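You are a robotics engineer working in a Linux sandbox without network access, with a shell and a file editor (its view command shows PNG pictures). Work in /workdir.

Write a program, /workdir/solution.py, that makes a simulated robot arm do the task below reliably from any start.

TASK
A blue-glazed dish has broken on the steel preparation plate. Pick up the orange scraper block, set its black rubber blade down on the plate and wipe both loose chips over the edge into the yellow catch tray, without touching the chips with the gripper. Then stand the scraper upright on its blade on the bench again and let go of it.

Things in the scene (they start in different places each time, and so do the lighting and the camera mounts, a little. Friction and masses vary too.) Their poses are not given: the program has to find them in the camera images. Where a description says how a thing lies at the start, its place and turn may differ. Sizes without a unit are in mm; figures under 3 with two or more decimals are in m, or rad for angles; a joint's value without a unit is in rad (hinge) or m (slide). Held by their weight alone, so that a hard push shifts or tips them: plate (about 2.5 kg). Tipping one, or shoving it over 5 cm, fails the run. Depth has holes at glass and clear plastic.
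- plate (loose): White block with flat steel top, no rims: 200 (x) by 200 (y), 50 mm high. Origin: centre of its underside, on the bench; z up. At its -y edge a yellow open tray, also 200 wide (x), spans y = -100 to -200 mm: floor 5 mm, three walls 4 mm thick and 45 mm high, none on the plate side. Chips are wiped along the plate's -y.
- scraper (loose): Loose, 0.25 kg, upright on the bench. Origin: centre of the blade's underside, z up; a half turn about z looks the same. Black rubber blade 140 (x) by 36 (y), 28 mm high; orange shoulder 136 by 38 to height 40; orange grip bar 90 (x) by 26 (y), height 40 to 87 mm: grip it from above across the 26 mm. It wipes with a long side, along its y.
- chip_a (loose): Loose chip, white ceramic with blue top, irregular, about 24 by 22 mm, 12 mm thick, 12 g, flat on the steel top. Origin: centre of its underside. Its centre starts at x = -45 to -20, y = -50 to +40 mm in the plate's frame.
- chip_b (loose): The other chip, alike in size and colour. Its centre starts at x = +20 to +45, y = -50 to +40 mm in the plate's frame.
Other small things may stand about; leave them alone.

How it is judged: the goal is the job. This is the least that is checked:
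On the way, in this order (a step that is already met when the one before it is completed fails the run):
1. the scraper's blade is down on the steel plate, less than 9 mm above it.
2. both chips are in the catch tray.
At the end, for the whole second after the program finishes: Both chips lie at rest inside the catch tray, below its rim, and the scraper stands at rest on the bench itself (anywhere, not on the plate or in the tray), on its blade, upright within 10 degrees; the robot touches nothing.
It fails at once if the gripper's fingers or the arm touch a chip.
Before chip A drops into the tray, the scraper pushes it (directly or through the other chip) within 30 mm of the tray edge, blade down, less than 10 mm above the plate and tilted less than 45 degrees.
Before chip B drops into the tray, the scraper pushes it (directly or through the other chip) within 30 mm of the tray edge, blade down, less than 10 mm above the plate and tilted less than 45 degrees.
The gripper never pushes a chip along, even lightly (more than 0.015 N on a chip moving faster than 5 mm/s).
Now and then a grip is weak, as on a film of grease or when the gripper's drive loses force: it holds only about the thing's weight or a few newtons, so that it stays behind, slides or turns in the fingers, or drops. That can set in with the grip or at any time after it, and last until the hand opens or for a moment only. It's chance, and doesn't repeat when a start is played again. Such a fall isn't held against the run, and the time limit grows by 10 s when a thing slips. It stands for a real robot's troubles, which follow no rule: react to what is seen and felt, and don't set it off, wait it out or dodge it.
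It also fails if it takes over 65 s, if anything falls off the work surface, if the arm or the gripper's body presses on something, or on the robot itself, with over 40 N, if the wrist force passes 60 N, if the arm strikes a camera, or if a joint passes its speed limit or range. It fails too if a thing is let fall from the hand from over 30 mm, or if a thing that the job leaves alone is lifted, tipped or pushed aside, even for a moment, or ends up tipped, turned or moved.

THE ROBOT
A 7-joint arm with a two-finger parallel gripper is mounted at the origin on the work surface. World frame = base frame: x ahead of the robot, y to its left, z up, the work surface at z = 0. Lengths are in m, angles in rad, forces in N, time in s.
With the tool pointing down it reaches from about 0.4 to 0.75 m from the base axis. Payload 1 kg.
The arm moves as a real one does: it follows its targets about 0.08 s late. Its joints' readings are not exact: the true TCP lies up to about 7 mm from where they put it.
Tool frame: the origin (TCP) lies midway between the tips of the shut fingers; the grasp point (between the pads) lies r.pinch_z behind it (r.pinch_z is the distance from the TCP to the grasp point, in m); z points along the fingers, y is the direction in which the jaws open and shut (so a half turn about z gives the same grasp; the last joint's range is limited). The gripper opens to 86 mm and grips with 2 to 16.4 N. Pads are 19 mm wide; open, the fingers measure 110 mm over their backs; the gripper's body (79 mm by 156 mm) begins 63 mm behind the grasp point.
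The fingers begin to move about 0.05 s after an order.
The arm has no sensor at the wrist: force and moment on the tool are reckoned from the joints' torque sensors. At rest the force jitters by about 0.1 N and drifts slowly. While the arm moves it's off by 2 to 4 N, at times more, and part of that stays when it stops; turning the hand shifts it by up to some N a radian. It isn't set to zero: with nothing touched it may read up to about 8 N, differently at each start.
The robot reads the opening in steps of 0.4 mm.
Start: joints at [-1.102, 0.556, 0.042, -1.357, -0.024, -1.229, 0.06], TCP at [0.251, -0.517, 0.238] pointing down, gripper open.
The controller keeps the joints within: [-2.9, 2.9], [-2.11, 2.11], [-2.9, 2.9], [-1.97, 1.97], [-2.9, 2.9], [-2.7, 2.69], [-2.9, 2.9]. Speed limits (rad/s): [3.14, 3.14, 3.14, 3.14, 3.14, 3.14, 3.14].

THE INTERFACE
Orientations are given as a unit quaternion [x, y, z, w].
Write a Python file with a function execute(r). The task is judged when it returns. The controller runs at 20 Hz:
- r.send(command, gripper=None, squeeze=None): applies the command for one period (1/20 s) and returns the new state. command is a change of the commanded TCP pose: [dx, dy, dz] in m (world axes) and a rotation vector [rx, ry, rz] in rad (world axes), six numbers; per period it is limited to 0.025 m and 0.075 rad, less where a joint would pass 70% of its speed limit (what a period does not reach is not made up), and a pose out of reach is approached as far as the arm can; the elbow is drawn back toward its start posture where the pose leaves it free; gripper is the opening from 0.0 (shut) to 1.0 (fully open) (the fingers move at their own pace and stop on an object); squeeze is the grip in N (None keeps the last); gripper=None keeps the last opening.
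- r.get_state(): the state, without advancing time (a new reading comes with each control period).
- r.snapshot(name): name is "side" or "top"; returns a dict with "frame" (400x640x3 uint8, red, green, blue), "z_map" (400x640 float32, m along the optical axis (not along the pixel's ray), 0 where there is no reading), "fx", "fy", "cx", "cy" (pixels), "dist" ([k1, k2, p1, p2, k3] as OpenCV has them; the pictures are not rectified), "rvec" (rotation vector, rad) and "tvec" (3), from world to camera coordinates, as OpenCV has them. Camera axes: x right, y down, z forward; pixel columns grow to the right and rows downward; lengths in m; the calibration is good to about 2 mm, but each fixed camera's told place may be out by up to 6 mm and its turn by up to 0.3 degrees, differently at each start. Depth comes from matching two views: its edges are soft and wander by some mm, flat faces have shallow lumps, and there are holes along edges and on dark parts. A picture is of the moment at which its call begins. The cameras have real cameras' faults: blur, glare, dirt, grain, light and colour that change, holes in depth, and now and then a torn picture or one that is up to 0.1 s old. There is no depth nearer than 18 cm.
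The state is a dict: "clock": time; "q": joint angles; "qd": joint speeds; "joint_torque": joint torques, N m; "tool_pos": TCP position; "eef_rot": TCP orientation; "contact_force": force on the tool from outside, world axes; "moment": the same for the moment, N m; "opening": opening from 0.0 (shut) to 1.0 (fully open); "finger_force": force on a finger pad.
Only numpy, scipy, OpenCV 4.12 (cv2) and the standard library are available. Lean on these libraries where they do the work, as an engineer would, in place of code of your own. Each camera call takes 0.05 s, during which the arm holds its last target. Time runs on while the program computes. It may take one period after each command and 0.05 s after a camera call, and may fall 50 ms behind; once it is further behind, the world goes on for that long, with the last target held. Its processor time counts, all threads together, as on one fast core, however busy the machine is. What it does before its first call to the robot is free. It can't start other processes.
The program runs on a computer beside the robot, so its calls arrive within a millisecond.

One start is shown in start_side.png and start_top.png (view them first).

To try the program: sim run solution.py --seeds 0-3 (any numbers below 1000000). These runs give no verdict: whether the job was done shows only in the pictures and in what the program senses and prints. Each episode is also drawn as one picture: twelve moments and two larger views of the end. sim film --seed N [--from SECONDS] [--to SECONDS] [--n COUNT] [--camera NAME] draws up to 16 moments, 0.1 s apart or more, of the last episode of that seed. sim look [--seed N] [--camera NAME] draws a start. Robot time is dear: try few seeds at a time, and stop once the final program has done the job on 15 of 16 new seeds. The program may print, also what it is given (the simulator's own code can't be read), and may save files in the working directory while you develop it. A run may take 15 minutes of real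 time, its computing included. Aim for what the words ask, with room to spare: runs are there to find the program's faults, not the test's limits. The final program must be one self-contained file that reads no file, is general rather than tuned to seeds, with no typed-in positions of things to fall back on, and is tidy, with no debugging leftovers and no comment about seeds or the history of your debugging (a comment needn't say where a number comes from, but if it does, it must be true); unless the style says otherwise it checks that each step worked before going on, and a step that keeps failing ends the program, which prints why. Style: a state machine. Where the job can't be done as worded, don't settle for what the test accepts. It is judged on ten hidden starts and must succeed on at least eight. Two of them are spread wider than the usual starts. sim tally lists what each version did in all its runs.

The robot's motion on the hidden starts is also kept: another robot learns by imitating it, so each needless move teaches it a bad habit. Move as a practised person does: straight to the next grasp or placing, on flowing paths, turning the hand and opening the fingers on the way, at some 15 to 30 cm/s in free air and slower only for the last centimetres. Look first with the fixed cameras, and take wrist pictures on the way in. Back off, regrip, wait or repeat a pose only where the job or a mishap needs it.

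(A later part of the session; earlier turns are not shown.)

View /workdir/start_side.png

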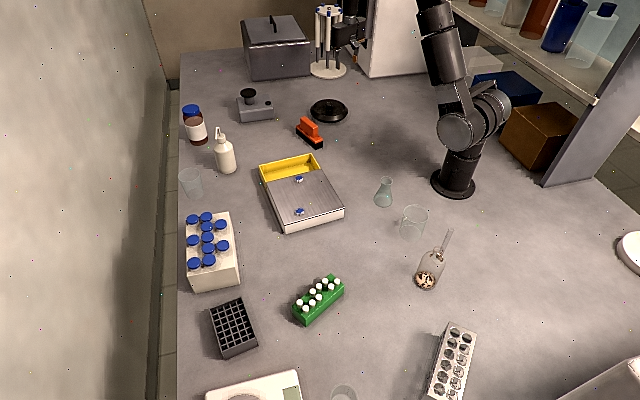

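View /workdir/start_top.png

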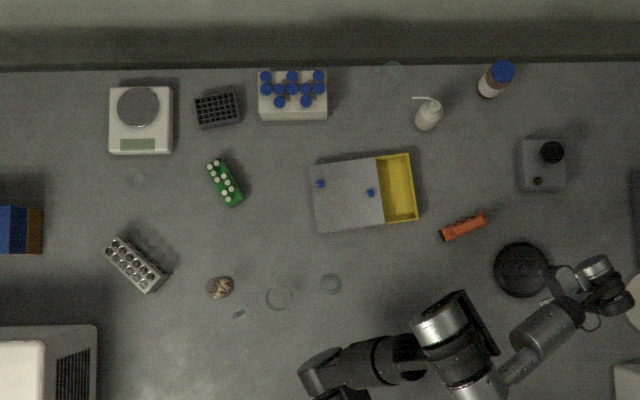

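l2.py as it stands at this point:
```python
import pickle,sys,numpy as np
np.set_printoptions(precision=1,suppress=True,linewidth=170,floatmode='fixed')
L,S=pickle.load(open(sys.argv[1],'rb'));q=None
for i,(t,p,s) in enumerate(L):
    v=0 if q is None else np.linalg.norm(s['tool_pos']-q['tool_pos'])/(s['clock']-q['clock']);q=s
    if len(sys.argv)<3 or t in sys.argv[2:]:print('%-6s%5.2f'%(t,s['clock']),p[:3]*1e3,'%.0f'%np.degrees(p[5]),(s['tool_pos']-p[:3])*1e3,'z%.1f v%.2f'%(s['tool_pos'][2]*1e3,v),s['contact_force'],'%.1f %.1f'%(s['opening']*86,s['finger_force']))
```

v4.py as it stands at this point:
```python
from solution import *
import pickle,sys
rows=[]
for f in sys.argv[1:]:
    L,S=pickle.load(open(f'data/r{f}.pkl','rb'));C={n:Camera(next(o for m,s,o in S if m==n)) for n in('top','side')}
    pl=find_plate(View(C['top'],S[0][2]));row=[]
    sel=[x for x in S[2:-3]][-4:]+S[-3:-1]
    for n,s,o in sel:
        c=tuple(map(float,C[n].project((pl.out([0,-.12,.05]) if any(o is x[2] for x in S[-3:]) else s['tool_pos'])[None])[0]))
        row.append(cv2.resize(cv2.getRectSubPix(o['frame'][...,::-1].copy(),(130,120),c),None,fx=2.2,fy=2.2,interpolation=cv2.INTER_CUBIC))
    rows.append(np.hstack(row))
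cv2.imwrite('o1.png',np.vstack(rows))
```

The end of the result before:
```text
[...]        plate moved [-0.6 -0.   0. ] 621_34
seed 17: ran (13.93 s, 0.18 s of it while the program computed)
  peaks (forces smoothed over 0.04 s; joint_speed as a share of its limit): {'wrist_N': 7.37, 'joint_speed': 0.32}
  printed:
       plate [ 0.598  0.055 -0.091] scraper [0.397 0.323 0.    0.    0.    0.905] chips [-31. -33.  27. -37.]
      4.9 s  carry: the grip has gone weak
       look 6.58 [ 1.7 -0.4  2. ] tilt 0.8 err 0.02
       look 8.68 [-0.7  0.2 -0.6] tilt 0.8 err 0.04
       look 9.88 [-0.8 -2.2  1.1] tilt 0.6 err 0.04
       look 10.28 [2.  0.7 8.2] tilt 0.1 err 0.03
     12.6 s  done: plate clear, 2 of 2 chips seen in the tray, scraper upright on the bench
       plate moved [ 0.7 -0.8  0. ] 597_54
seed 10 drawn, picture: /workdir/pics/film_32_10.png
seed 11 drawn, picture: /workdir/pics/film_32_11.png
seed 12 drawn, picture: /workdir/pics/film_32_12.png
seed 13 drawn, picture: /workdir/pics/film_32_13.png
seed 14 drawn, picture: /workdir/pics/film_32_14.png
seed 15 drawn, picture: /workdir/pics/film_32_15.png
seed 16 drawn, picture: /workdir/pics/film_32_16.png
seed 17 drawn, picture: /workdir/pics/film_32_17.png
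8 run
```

```bash
cd /workdir; for f in 615_-8 559_27 597_54; do python3 l2.py data/r$f.pkl | grep -n '' | awk '/grip/&&!s{s=NR} s&&NR>=s+4&&NR<s+44' ; echo; done; python3 v4.py 615_-8 592_40 521_84 621_34
```

View /workdir/o1.png

```text
45:grip   2.46 [ 521.7 -352.8   51.0] -110 [-0.8  0.7 -2.3] z48.7 v0.02 [2.1 3.3 1.8] 37.3 0.0
46:grip   2.51 [ 521.7 -352.8   51.0] -110 [-0.8  0.4 -2.0] z49.0 v0.01 [3.4 2.8 2.5] 28.0 1.9
47:grip   2.56 [ 521.7 -352.8   51.0] -110 [-1.1  0.5 -2.0] z49.0 v0.01 [1.6 3.8 4.0] 26.2 16.3
48:grip   2.61 [ 521.7 -352.8   51.0] -110 [-1.1  0.5 -2.0] z49.0 v0.00 [1.3 3.6 3.8] 26.2 16.2
49:carry  2.66 [ 521.7 -352.8   52.1] -110 [-1.1  0.5 -3.1] z49.0 v0.00 [1.5 3.8 2.4] 26.2 16.3
50:carry  2.71 [ 521.7 -352.8   55.5] -110 [-1.3  0.5 -6.3] z49.2 v0.01 [2.1 2.8 0.6] 26.2 8.8
51:regrip 2.76 [ 521.7 -352.8   54.4] -110 [-1.2  0.4 -3.2] z51.1 v0.04 [0.8 3.8 0.6] 26.2 6.7
52:regrip 2.81 [ 521.7 -352.8   51.5] -110 [-0.8 -0.4  2.6] z54.1 v0.06 [0.5 4.6 2.8] 26.2 6.4
53:regrip 2.86 [ 521.7 -352.8   50.1] -110 [-0.0 -1.1  4.2] z54.3 v0.02 [0.8 3.7 4.6] 26.2 6.4
54:regrip 2.91 [ 521.7 -352.8   50.0] -110 [-0.2 -0.7  2.2] z52.2 v0.04 [1.3 2.9 2.8] 26.2 6.4
55:regrip 2.96 [ 521.7 -352.8   52.2] -110 [-0.4 -0.4 -0.4] z51.8 v0.01 [1.3 3.0 2.0] 26.2 6.4
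56:regrip 3.01 [ 521.7 -352.8   52.2] -110 [ 1.0 -0.9  0.4] z52.7 v0.03 [1.7 3.0 2.7] 30.1 0.0
57:regrip 3.06 [ 521.7 -352.8   52.2] -110 [ 1.3 -0.7  0.4] z52.6 v0.01 [1.3 3.0 3.5] 37.3 0.0
58:regrip 3.11 [ 521.7 -352.8   52.2] -110 [ 0.6 -0.1 -0.5] z51.7 v0.02 [1.0 3.2 2.4] 45.9 0.0
59:regrip 3.16 [ 521.7 -352.8   52.2] -110 [ 1.0 -0.4 -0.5] z51.7 v0.01 [1.7 3.0 2.7] 54.9 0.0
60:reach  3.31 [ 522.6 -352.7   51.9] -110 [-0.3 -0.8  0.6] z52.4 v0.01 [1.5 3.2 3.0] 65.7 0.0
61:reach  3.36 [ 524.3 -352.4   51.2] -110 [-1.9 -0.9  1.2] z52.3 v0.01 [1.3 3.5 3.0] 65.7 0.0
62:reach  3.41 [ 524.7 -352.4   51.0] -110 [-1.8 -0.4  1.2] z52.2 v0.01 [1.5 3.6 4.2] 66.0 0.0
63:grip   3.46 [ 524.7 -352.4   51.0] -110 [-1.3  0.6  1.0] z52.0 v0.02 [1.4 3.7 3.0] 66.0 0.0
64:grip   3.51 [ 524.7 -352.4   51.0] -110 [-0.8  1.2  0.8] z51.8 v0.02 [2.2 3.9 2.3] 62.1 0.0
65:grip   3.56 [ 524.7 -352.4   51.0] -110 [-0.6  1.1  0.8] z51.8 v0.00 [2.2 4.1 1.8] 54.6 0.0
66:grip   3.61 [ 524.7 -352.4   51.0] -110 [-0.9  0.5  0.9] z51.9 v0.01 [1.9 4.0 2.6] 46.3 0.0
67:grip   3.66 [ 524.7 -352.4   51.0] -110 [-1.1  0.1  0.8] z51.8 v0.01 [2.3 3.4 2.5] 37.3 0.0
68:grip   3.71 [ 524.7 -352.4   51.0] -110 [-1.3  0.0  0.7] z51.7 v0.00 [3.7 3.1 3.3] 28.0 1.9
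69:grip   3.76 [ 524.7 -352.4   51.0] -110 [-1.6  0.2  0.7] z51.7 v0.01 [2.1 3.4 2.3] 26.2 16.2
70:grip   3.81 [ 524.7 -352.4   51.0] -110 [-1.6  0.2  0.7] z51.7 v0.00 [1.7 3.6 3.6] 26.2 16.2
71:carry  3.86 [ 524.7 -352.4   52.1] -110 [-1.6  0.2 -0.5] z51.7 v0.00 [1.3 3.9 4.7] 26.2 16.2
72:carry  3.91 [ 524.7 -352.4   55.5] -110 [-1.5  0.2 -3.9] z51.7 v0.00 [1.4 3.3 3.3] 26.2 16.2
73:carry  3.96 [ 524.7 -352.4   61.1] -110 [-1.5  0.4 -9.4] z51.8 v0.00 [ 3.3  2.3 -1.0] 26.2 16.2
74:carry  4.01 [ 524.7 -352.4   68.8] -110 [ -2.5   2.1 -14.9] z53.9 v0.06 [ 2.0  2.7 -2.9] 26.2 16.2
75:carry  4.06 [ 524.7 -352.1   76.8] -110 [ -3.6   3.2 -16.4] z60.4 v0.13 [-0.0  4.6 -2.7] 26.2 16.2
76:carry  4.11 [ 525.3 -350.0   84.2] -109 [ -2.3  -0.2 -13.9] z70.3 v0.20 [ 1.4  3.8 -1.8] 26.2 16.2
77:carry  4.16 [ 526.3 -345.7   90.7] -108 [-1.0 -6.3 -9.6] z81.1 v0.22 [1.2 2.0 0.2] 26.2 16.2
78:carry  4.26 [ 527.9 -339.0   96.7] -107 [ -1.6 -11.2  -1.3] z95.5 v0.15 [0.4 3.2 1.6] 26.2 16.2
79:carry  4.31 [ 530.0 -329.9  102.1] -105 [ -2.1 -17.5  -4.9] z97.2 v0.07 [ 2.3  2.0 -1.8] 26.2 16.2
80:carry  4.36 [ 532.5 -319.5  106.5] -103 [ -5.2 -20.5  -5.6] z100.9 v0.17 [ 0.5  0.4 -3.0] 26.2 16.2
81:carry  4.41 [ 535.1 -308.9  109.9] -100 [ -5.7 -20.2  -3.3] z106.6 v0.25 [-1.2  1.8 -0.1] 26.2 16.2
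82:carry  4.46 [ 537.6 -298.2  113.0] -98 [ -2.0 -18.4  -1.3] z111.6 v0.30 [1.8 1.5 0.3] 26.2 16.2
83:carry  4.51 [ 540.2 -287.5  115.7] -96 [ -0.2 -15.9  -0.5] z115.2 v0.29 [2.1 2.4 0.0] 26.2 16.2
84:carry  4.56 [ 542.8 -276.7  118.2] -93 [ -0.7 -14.8  -0.5] z117.7 v0.25 [1.0 2.9 0.0] 26.2 16.2

55:grip   2.96 [ 626.7 -261.1   51.0] -9 [-1.3  1.1 -0.1] z50.9 v0.02 [1.1 0.8 2.1] 37.3 0.0
56:grip   3.01 [ 626.7 -261.1   51.0] -9 [-1.0  1.4  0.2] z51.2 v0.01 [0.8 2.0 4.4] 28.4 1.0
57:grip   3.06 [ 626.7 -261.1   51.0] -9 [-0.9  1.5  0.1] z51.1 v0.00 [0.2 1.1 2.8] 26.2 16.2
58:grip   3.11 [ 626.7 -261.1   51.0] -9 [-0.9  1.4  0.2] z51.2 v0.00 [0.5 1.3 2.3] 26.2 16.2
59:carry  3.16 [ 626.7 -261.1   52.1] -9 [-0.9  1.3 -1.0] z51.2 v0.00 [0.2 1.9 3.6] 26.2 16.2
60:carry  3.21 [ 626.7 -261.1   55.5] -9 [-0.6  1.2 -4.3] z51.2 v0.01 [0.1 1.4 0.7] 26.2 9.6
61:regrip 3.26 [ 626.7 -261.1   54.4] -9 [-0.5  1.2 -2.6] z51.8 v0.01 [0.6 1.1 0.6] 26.2 7.6
62:regrip 3.31 [ 626.7 -261.1   51.5] -9 [-0.2  1.0  1.2] z52.7 v0.02 [0.8 1.8 1.3] 26.2 7.3
63:regrip 3.36 [ 626.7 -261.1   50.1] -9 [0.0 0.8 2.8] z52.9 v0.01 [1.0 2.2 2.8] 26.2 7.3
64:regrip 3.41 [ 626.7 -261.1   50.0] -9 [0.5 0.7 2.1] z52.1 v0.02 [1.8 1.9 2.5] 26.2 7.3
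65:regrip 3.46 [ 626.7 -261.1   52.1] -9 [ 0.3  0.7 -1.2] z50.9 v0.02 [1.6 1.3 2.4] 26.2 7.3
66:regrip 3.51 [ 626.7 -261.1   52.1] -9 [-0.5 -0.2 -1.1] z51.0 v0.02 [-0.2  0.4  2.1] 30.1 0.0
67:regrip 3.56 [ 626.7 -261.1   52.1] -9 [ 0.1 -1.8  0.1] z52.3 v0.04 [ 1.0 -0.3  2.6] 37.3 0.0
68:regrip 3.61 [ 626.7 -261.1   52.1] -9 [ 0.5 -2.7  0.8] z53.0 v0.02 [ 1.6 -0.5  2.2] 45.9 0.0
69:regrip 3.66 [ 626.7 -261.1   52.1] -9 [ 0.0 -2.2  0.5] z52.6 v0.02 [1.7 0.2 2.4] 54.9 0.0
70:reach  3.81 [ 627.1 -262.1   51.9] -9 [0.1 0.7 1.1] z52.9 v0.01 [1.3 0.0 1.9] 65.7 0.0
71:reach  3.86 [ 628.0 -264.5   51.2] -9 [-0.7  2.9  1.8] z53.0 v0.00 [0.5 0.6 1.1] 65.7 0.0
72:reach  3.91 [ 628.3 -265.4   51.0] -9 [0.3 2.3 2.2] z53.2 v0.04 [0.2 1.2 2.0] 66.0 0.0
73:grip   3.96 [ 628.3 -265.4   51.0] -9 [1.5 0.7 1.5] z52.5 v0.04 [1.4 0.7 2.7] 66.0 0.0
74:grip   4.01 [ 628.3 -265.4   51.0] -9 [0.6 0.2 0.6] z51.6 v0.03 [0.5 0.6 2.1] 62.1 0.0
75:grip   4.06 [ 628.3 -265.4   51.0] -9 [0.0 0.1 0.2] z51.2 v0.01 [0.4 0.9 1.9] 54.6 0.0
76:grip   4.11 [ 628.3 -265.4   51.0] -9 [0.1 0.0 0.3] z51.3 v0.00 [0.2 0.9 2.1] 46.3 0.0
77:grip   4.16 [ 628.3 -265.4   51.0] -9 [ 0.1 -0.5  0.6] z51.6 v0.01 [0.5 0.8 1.9] 37.3 0.0
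78:grip   4.21 [ 628.3 -265.4   51.0] -9 [0.4 0.1 0.9] z51.9 v0.01 [-0.1  2.7  3.8] 28.4 0.8
79:grip   4.26 [ 628.3 -265.4   51.0] -9 [ 0.5 -0.4  0.8] z51.8 v0.01 [1.3 1.3 4.4] 26.9 15.6
80:grip   4.31 [ 628.3 -265.4   51.0] -9 [ 0.4 -0.6  0.8] z51.8 v0.00 [1.6 0.8 2.3] 26.9 15.7
81:carry  4.36 [ 628.3 -265.4   52.1] -9 [ 0.5 -0.6 -0.3] z51.8 v0.00 [1.4 1.2 3.7] 26.9 15.7
82:carry  4.41 [ 628.3 -265.4   55.5] -9 [ 0.3 -0.5 -3.6] z51.9 v0.00 [2.3 0.3 1.3] 26.9 15.6
83:carry  4.46 [ 628.3 -265.4   61.1] -9 [-1.1  0.0 -9.2] z51.9 v0.03 [ 1.2 -0.6 -0.1] 26.9 15.6
84:carry  4.51 [ 628.3 -265.4   68.8] -9 [ -3.4   0.8 -16.0] z52.8 v0.05 [ 0.7  0.9 -1.5] 26.9 15.7
85:carry  4.56 [ 628.3 -265.3   76.8] -9 [ -5.7   1.6 -19.7] z57.1 v0.10 [-0.2  1.4 -2.6] 26.9 15.7
86:carry  4.61 [ 628.1 -263.8   84.6] -9 [ -4.8  -0.3 -18.4] z66.3 v0.18 [-0.9  1.2 -2.5] 26.9 15.7
87:carry  4.66 [ 627.6 -260.6   91.9] -9 [ -1.2  -4.6 -14.0] z77.9 v0.24 [-0.2 -0.1 -1.8] 26.9 15.7
88:carry  4.76 [ 626.7 -255.0   99.0] -9 [ 2.4 -7.6 -3.1] z95.9 v0.18 [-0.5 -0.4  1.3] 26.9 15.7
89:carry  4.81 [ 625.3 -246.1  105.9] -9 [  4.5 -13.0  -7.4] z98.5 v0.09 [ 2.9 -0.9 -1.8] 26.9 15.7
90:carry  4.86 [ 623.5 -234.1  111.7] -9 [  2.2 -18.9  -9.1] z102.6 v0.17 [ 0.3 -0.0 -2.7] 26.9 15.6
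91:carry  4.91 [ 621.5 -221.0  116.0] -9 [  1.4 -23.1  -6.1] z109.9 v0.24 [-0.0 -1.9 -1.4] 26.9 15.6
92:carry  4.96 [ 619.4 -207.6  119.4] -9 [  3.4 -23.3  -2.1] z117.2 v0.30 [ 0.8 -1.1  0.7] 26.9 15.6
93:carry  5.01 [ 617.3 -194.0  122.0] -9 [  5.0 -20.5   0.1] z122.1 v0.34 [ 0.6 -0.3  0.4] 26.9 15.7
94:carry  5.06 [ 615.2 -180.3  124.1] -9 [  5.7 -17.6   0.6] z124.7 v0.34 [ 1.9  0.8 -0.2] 26.9 15.7

88:grip   4.62 [396.6 323.4  51.0] 52 [-1.1 -1.1  0.7] z51.7 v0.01 [ 0.3 -3.8  1.6] 37.3 0.0
89:grip   4.67 [396.6 323.4  51.0] 52 [-1.5 -1.4  0.4] z51.4 v0.01 [-0.3 -4.1  1.0] 28.0 0.0
90:grip   4.72 [396.6 323.4  51.0] 52 [-1.6 -1.5  0.2] z51.2 v0.00 [-0.8 -4.4  1.6] 26.2 16.4
91:grip   4.78 [396.6 323.4  51.0] 52 [-1.7 -1.5  0.2] z51.2 v0.00 [-1.2 -4.6  1.9] 26.2 16.4
92:carry  4.83 [396.6 323.4  52.1] 52 [-1.6 -1.5 -0.9] z51.2 v0.00 [-1.7 -5.3  2.3] 26.2 16.4
93:carry  4.88 [396.6 323.4  55.5] 52 [-1.6 -1.4 -4.2] z51.3 v0.00 [-1.1 -5.0 -1.7] 26.2 16.4
94:carry  4.92 [396.6 323.4  61.1] 52 [-1.5 -1.2 -9.2] z51.9 v0.01 [-0.1 -4.1 -0.8] 26.2 6.7
95:regrip 4.97 [396.6 323.4  60.0] 52 [-1.9 -1.8 -5.5] z54.5 v0.05 [ 0.1 -3.9 -1.5] 26.2 5.6
96:regrip 5.03 [396.6 323.4  56.9] 52 [-0.8 -0.8  1.1] z57.9 v0.07 [-1.4 -2.9  1.0] 26.2 5.5
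97:regrip 5.08 [396.6 323.4  53.4] 52 [0.2 0.6 4.4] z57.7 v0.04 [ 0.3 -1.9  1.7] 26.2 5.5
98:regrip 5.12 [396.6 323.4  50.6] 52 [0.1 0.3 5.4] z56.0 v0.04 [-1.7 -3.0  0.6] 26.2 5.5
99:regrip 5.17 [396.6 323.4  50.0] 52 [0.9 1.3 4.5] z54.5 v0.04 [-1.5 -2.3  0.8] 26.2 5.5
100:regrip 5.22 [396.6 323.4  54.5] 52 [ 1.2  1.9 -1.8] z52.8 v0.04 [-0.2 -2.7  0.1] 26.2 5.5
101:regrip 5.28 [396.6 323.4  54.5] 52 [ 0.1 -0.1 -1.7] z52.9 v0.05 [-1.7 -4.2 -1.0] 30.1 0.0
102:regrip 5.33 [396.6 323.4  54.5] 52 [ 0.8 -0.9 -0.6] z53.9 v0.03 [-0.1 -3.7 -0.2] 37.3 0.0
103:regrip 5.38 [396.6 323.4  54.5] 52 [ 0.6 -0.9 -1.0] z53.5 v0.01 [ 0.0 -3.2 -0.6] 45.9 0.0
104:regrip 5.42 [396.6 323.4  54.5] 52 [-0.9 -1.6 -1.3] z53.2 v0.03 [-0.4 -3.6 -0.4] 54.9 0.0
105:reach  5.63 [396.6 323.2  54.0] 52 [-0.4 -0.6 -0.1] z53.9 v0.01 [-0.5 -4.3 -0.0] 65.7 0.0
106:reach  5.68 [396.7 322.7  52.4] 51 [-0.4 -0.1  1.7] z54.1 v0.00 [-0.1 -4.0  0.1] 66.0 0.0
107:reach  5.73 [396.8 322.3  51.2] 50 [-0.5 -0.2  3.1] z54.3 v0.01 [ 0.0 -3.4  0.7] 66.0 0.0
108:reach  5.78 [396.8 322.3  51.0] 50 [ 0.2 -0.2  3.5] z54.5 v0.01 [-0.2 -3.1  0.1] 66.0 0.0
109:grip   5.83 [396.8 322.3  51.0] 50 [ 0.7 -0.0  3.1] z54.1 v0.01 [-0.1 -2.5 -0.1] 66.0 0.0
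110:grip   5.88 [396.8 322.3  51.0] 50 [ 0.4 -0.2  2.6] z53.6 v0.01 [-0.1 -2.1  0.2] 62.1 0.0
111:grip   5.93 [396.8 322.3  51.0] 50 [ 0.2 -0.2  2.3] z53.3 v0.01 [-0.0 -2.2 -0.1] 54.6 0.0
112:grip   5.98 [396.8 322.3  51.0] 50 [0.3 0.0 2.0] z53.0 v0.01 [ 0.4 -2.2  1.0] 46.3 0.0
113:grip   6.03 [396.8 322.3  51.0] 50 [0.3 0.0 1.7] z52.7 v0.01 [ 0.5 -2.2  0.8] 37.3 0.0
114:grip   6.08 [396.8 322.3  51.0] 50 [ 0.1 -0.0  1.4] z52.4 v0.01 [-0.5 -1.4  2.7] 28.4 1.6
115:grip   6.13 [396.8 322.3  51.0] 50 [0.0 0.0 1.3] z52.3 v0.00 [-0.5 -2.3  1.5] 26.2 16.1
116:grip   6.18 [396.8 322.3  51.0] 50 [-0.0  0.0  1.3] z52.3 v0.00 [-1.3 -1.6  3.1] 26.2 16.1
117:carry  6.23 [396.8 322.3  52.1] 50 [-0.0  0.0  0.1] z52.3 v0.00 [-1.8 -1.9  3.3] 26.2 16.1
118:carry  6.28 [396.8 322.3  55.5] 50 [-0.0  0.0 -3.2] z52.3 v0.00 [-1.3 -2.0  1.6] 26.2 16.1
119:carry  6.33 [396.8 322.3  61.1] 50 [-0.3 -0.2 -8.7] z52.4 v0.01 [ 0.7 -1.6 -2.2] 26.2 16.1
120:carry  6.38 [396.8 322.3  68.8] 50 [ -2.4  -1.9 -14.7] z54.1 v0.06 [ 0.2 -2.9 -5.0] 26.2 16.1
121:carry  6.43 [397.0 322.1  76.5] 50 [ -4.3  -3.5 -16.4] z60.1 v0.13 [-0.3 -4.6 -3.8] 26.2 16.1
122:carry  6.48 [398.6 320.1  83.6] 50 [ -4.5  -0.7 -14.4] z69.2 v0.18 [ 0.1 -3.8 -2.4] 26.2 16.1
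123:carry  6.53 [401.9 316.0  89.7] 49 [ -5.1   4.9 -11.7] z78.0 v0.19 [ 0.6 -3.0 -2.0] 26.2 16.1
124:carry  6.63 [406.9 309.7  95.3] 47 [-5.8  7.7 -6.3] z89.1 v0.12 [ 1.2 -3.0 -0.9] 26.2 16.1
125:carry  6.68 [413.4 301.6 100.2] 46 [-11.5  12.4  -9.2] z91.0 v0.08 [-0.1 -0.7 -4.3] 26.2 16.1
126:carry  6.73 [420.6 292.6 104.1] 44 [-16.0  14.6  -9.0] z95.2 v0.17 [-3.6 -1.4 -2.4] 26.2 16.1
127:carry  6.78 [428.0 283.4 107.2] 42 [-14.0  14.5  -6.3] z100.9 v0.29 [-2.0 -1.7 -2.1] 26.2 16.1
```

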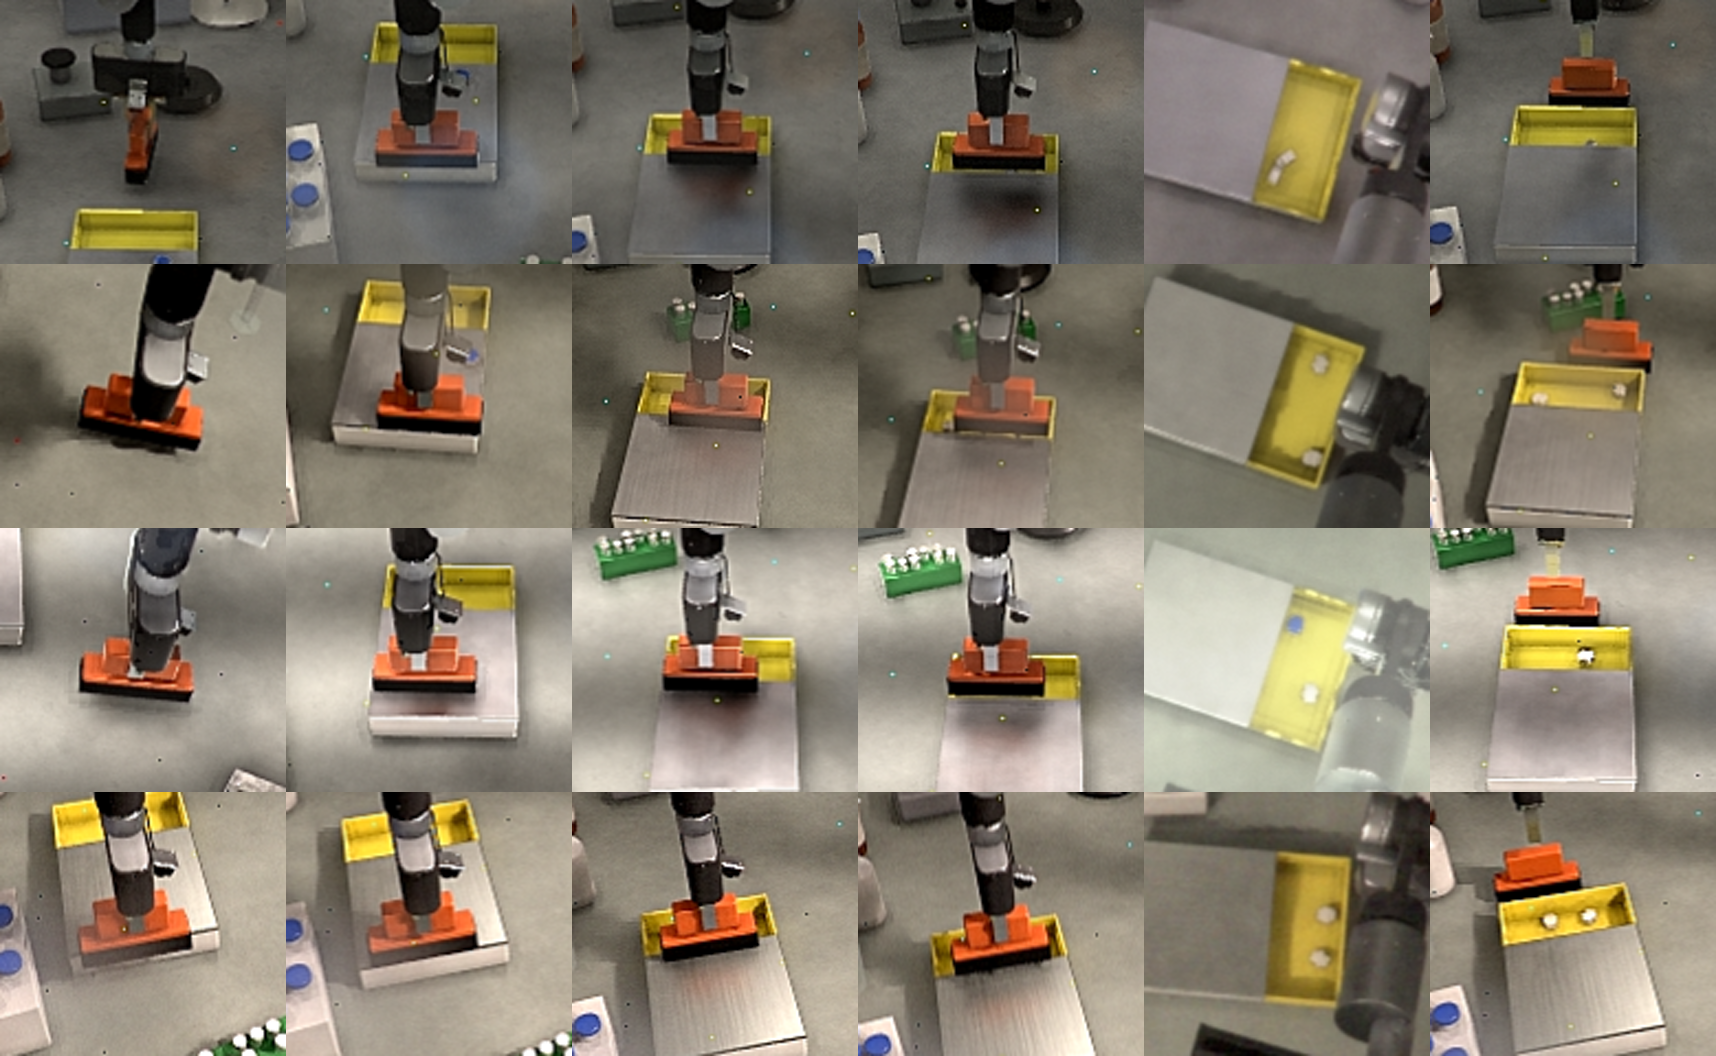

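```bash
cd /workdir; cat > t5.py <<'E'
import pickle,glob,numpy as np
np.set_printoptions(precision=2,suppress=True,linewidth=150)
A=[]
for f in glob.glob('data/r*.pkl'):
    L,S=pickle.load(open(f,'rb'))
    A+=[np.r_[np.hypot(*s['tool_pos'][:2]),s['tool_pos'][2],s['q']] for t,p,s in L]
A=np.array(A);print(A.min(0),A.max(0))
for z0,z1 in((.04,.06),(.095,.11),(.125,.15),(.16,.22)):
    B=A[(A[:,1]>z0)&(A[:,1]<z1)];B=B[B[:,0].argsort()]
    print(z0);print(B[np.linspace(0,len(B)-1,6).astype(int)])
E
python3 t5.py
```

```text
[ 0.39  0.04 -1.1   0.26 -0.25 -1.96 -0.29 -1.35 -1.49] [ 0.72  0.24  0.86  1.    0.37 -1.01  0.49 -0.57  1.38]
0.04
[[ 0.43  0.06 -0.44  0.62 -0.17 -1.95  0.17 -0.6  -0.97]
 [ 0.49  0.05 -0.23  0.67 -0.04 -1.82  0.04 -0.65 -0.58]
 [ 0.56  0.06 -0.39  0.74  0.01 -1.62 -0.01 -0.77 -0.21]
 [ 0.59  0.05 -0.32  0.8   0.08 -1.5  -0.07 -0.85 -0.42]
 [ 0.66  0.05 -0.36  0.92  0.09 -1.24 -0.08 -0.99 -0.15]
 [ 0.71  0.05  0.55  1.    0.28 -1.03 -0.25 -1.14  0.57]]
0.095
[[ 0.43  0.11  0.09  0.49 -0.11 -1.95  0.08 -0.72  0.01]
 [ 0.52  0.1  -0.23  0.62 -0.03 -1.7   0.02 -0.82  0.02]
 [ 0.56  0.1   0.31  0.66  0.12 -1.62 -0.1  -0.87  0.82]
 [ 0.59  0.1   0.01  0.75 -0.05 -1.44  0.04 -0.96  0.04]
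 [ 0.61  0.1  -0.02  0.74  0.21 -1.43 -0.17 -0.99  0.48]
 [ 0.72  0.1   0.52  0.95  0.34 -1.02 -0.29 -1.22  0.59]]
0.125
[[ 0.43  0.14  0.06  0.45 -0.11 -1.91  0.08 -0.8  -0.01]
 [ 0.51  0.13 -0.24  0.57 -0.01 -1.71  0.01 -0.86  0.07]
 [ 0.55  0.15 -0.89  0.54  0.37 -1.67 -0.23 -0.97 -1.36]
 [ 0.58  0.15 -0.19  0.65  0.06 -1.48 -0.05 -1.01  0.04]
 [ 0.61  0.14  0.13  0.71  0.05 -1.38 -0.05 -1.05 -0.14]
 [ 0.71  0.13  0.51  0.91  0.35 -1.01 -0.29 -1.27  0.59]]
0.16
[[ 0.39  0.18  0.37  0.33 -0.24 -1.96  0.11 -0.86  0.71]
 [ 0.42  0.2  -0.46  0.28  0.12 -1.93 -0.04 -0.94 -0.08]
 [ 0.46  0.21 -0.8   0.34  0.08 -1.79 -0.03 -1.03 -0.07]
 [ 0.54  0.16  0.42  0.53  0.17 -1.63 -0.1  -0.99  1.23]
 [ 0.57  0.21 -0.94  0.58  0.01 -1.39 -0.   -1.17  0.38]
 [ 0.66  0.16 -0.67  0.77  0.28 -1.19 -0.2  -1.21 -0.18]]
```

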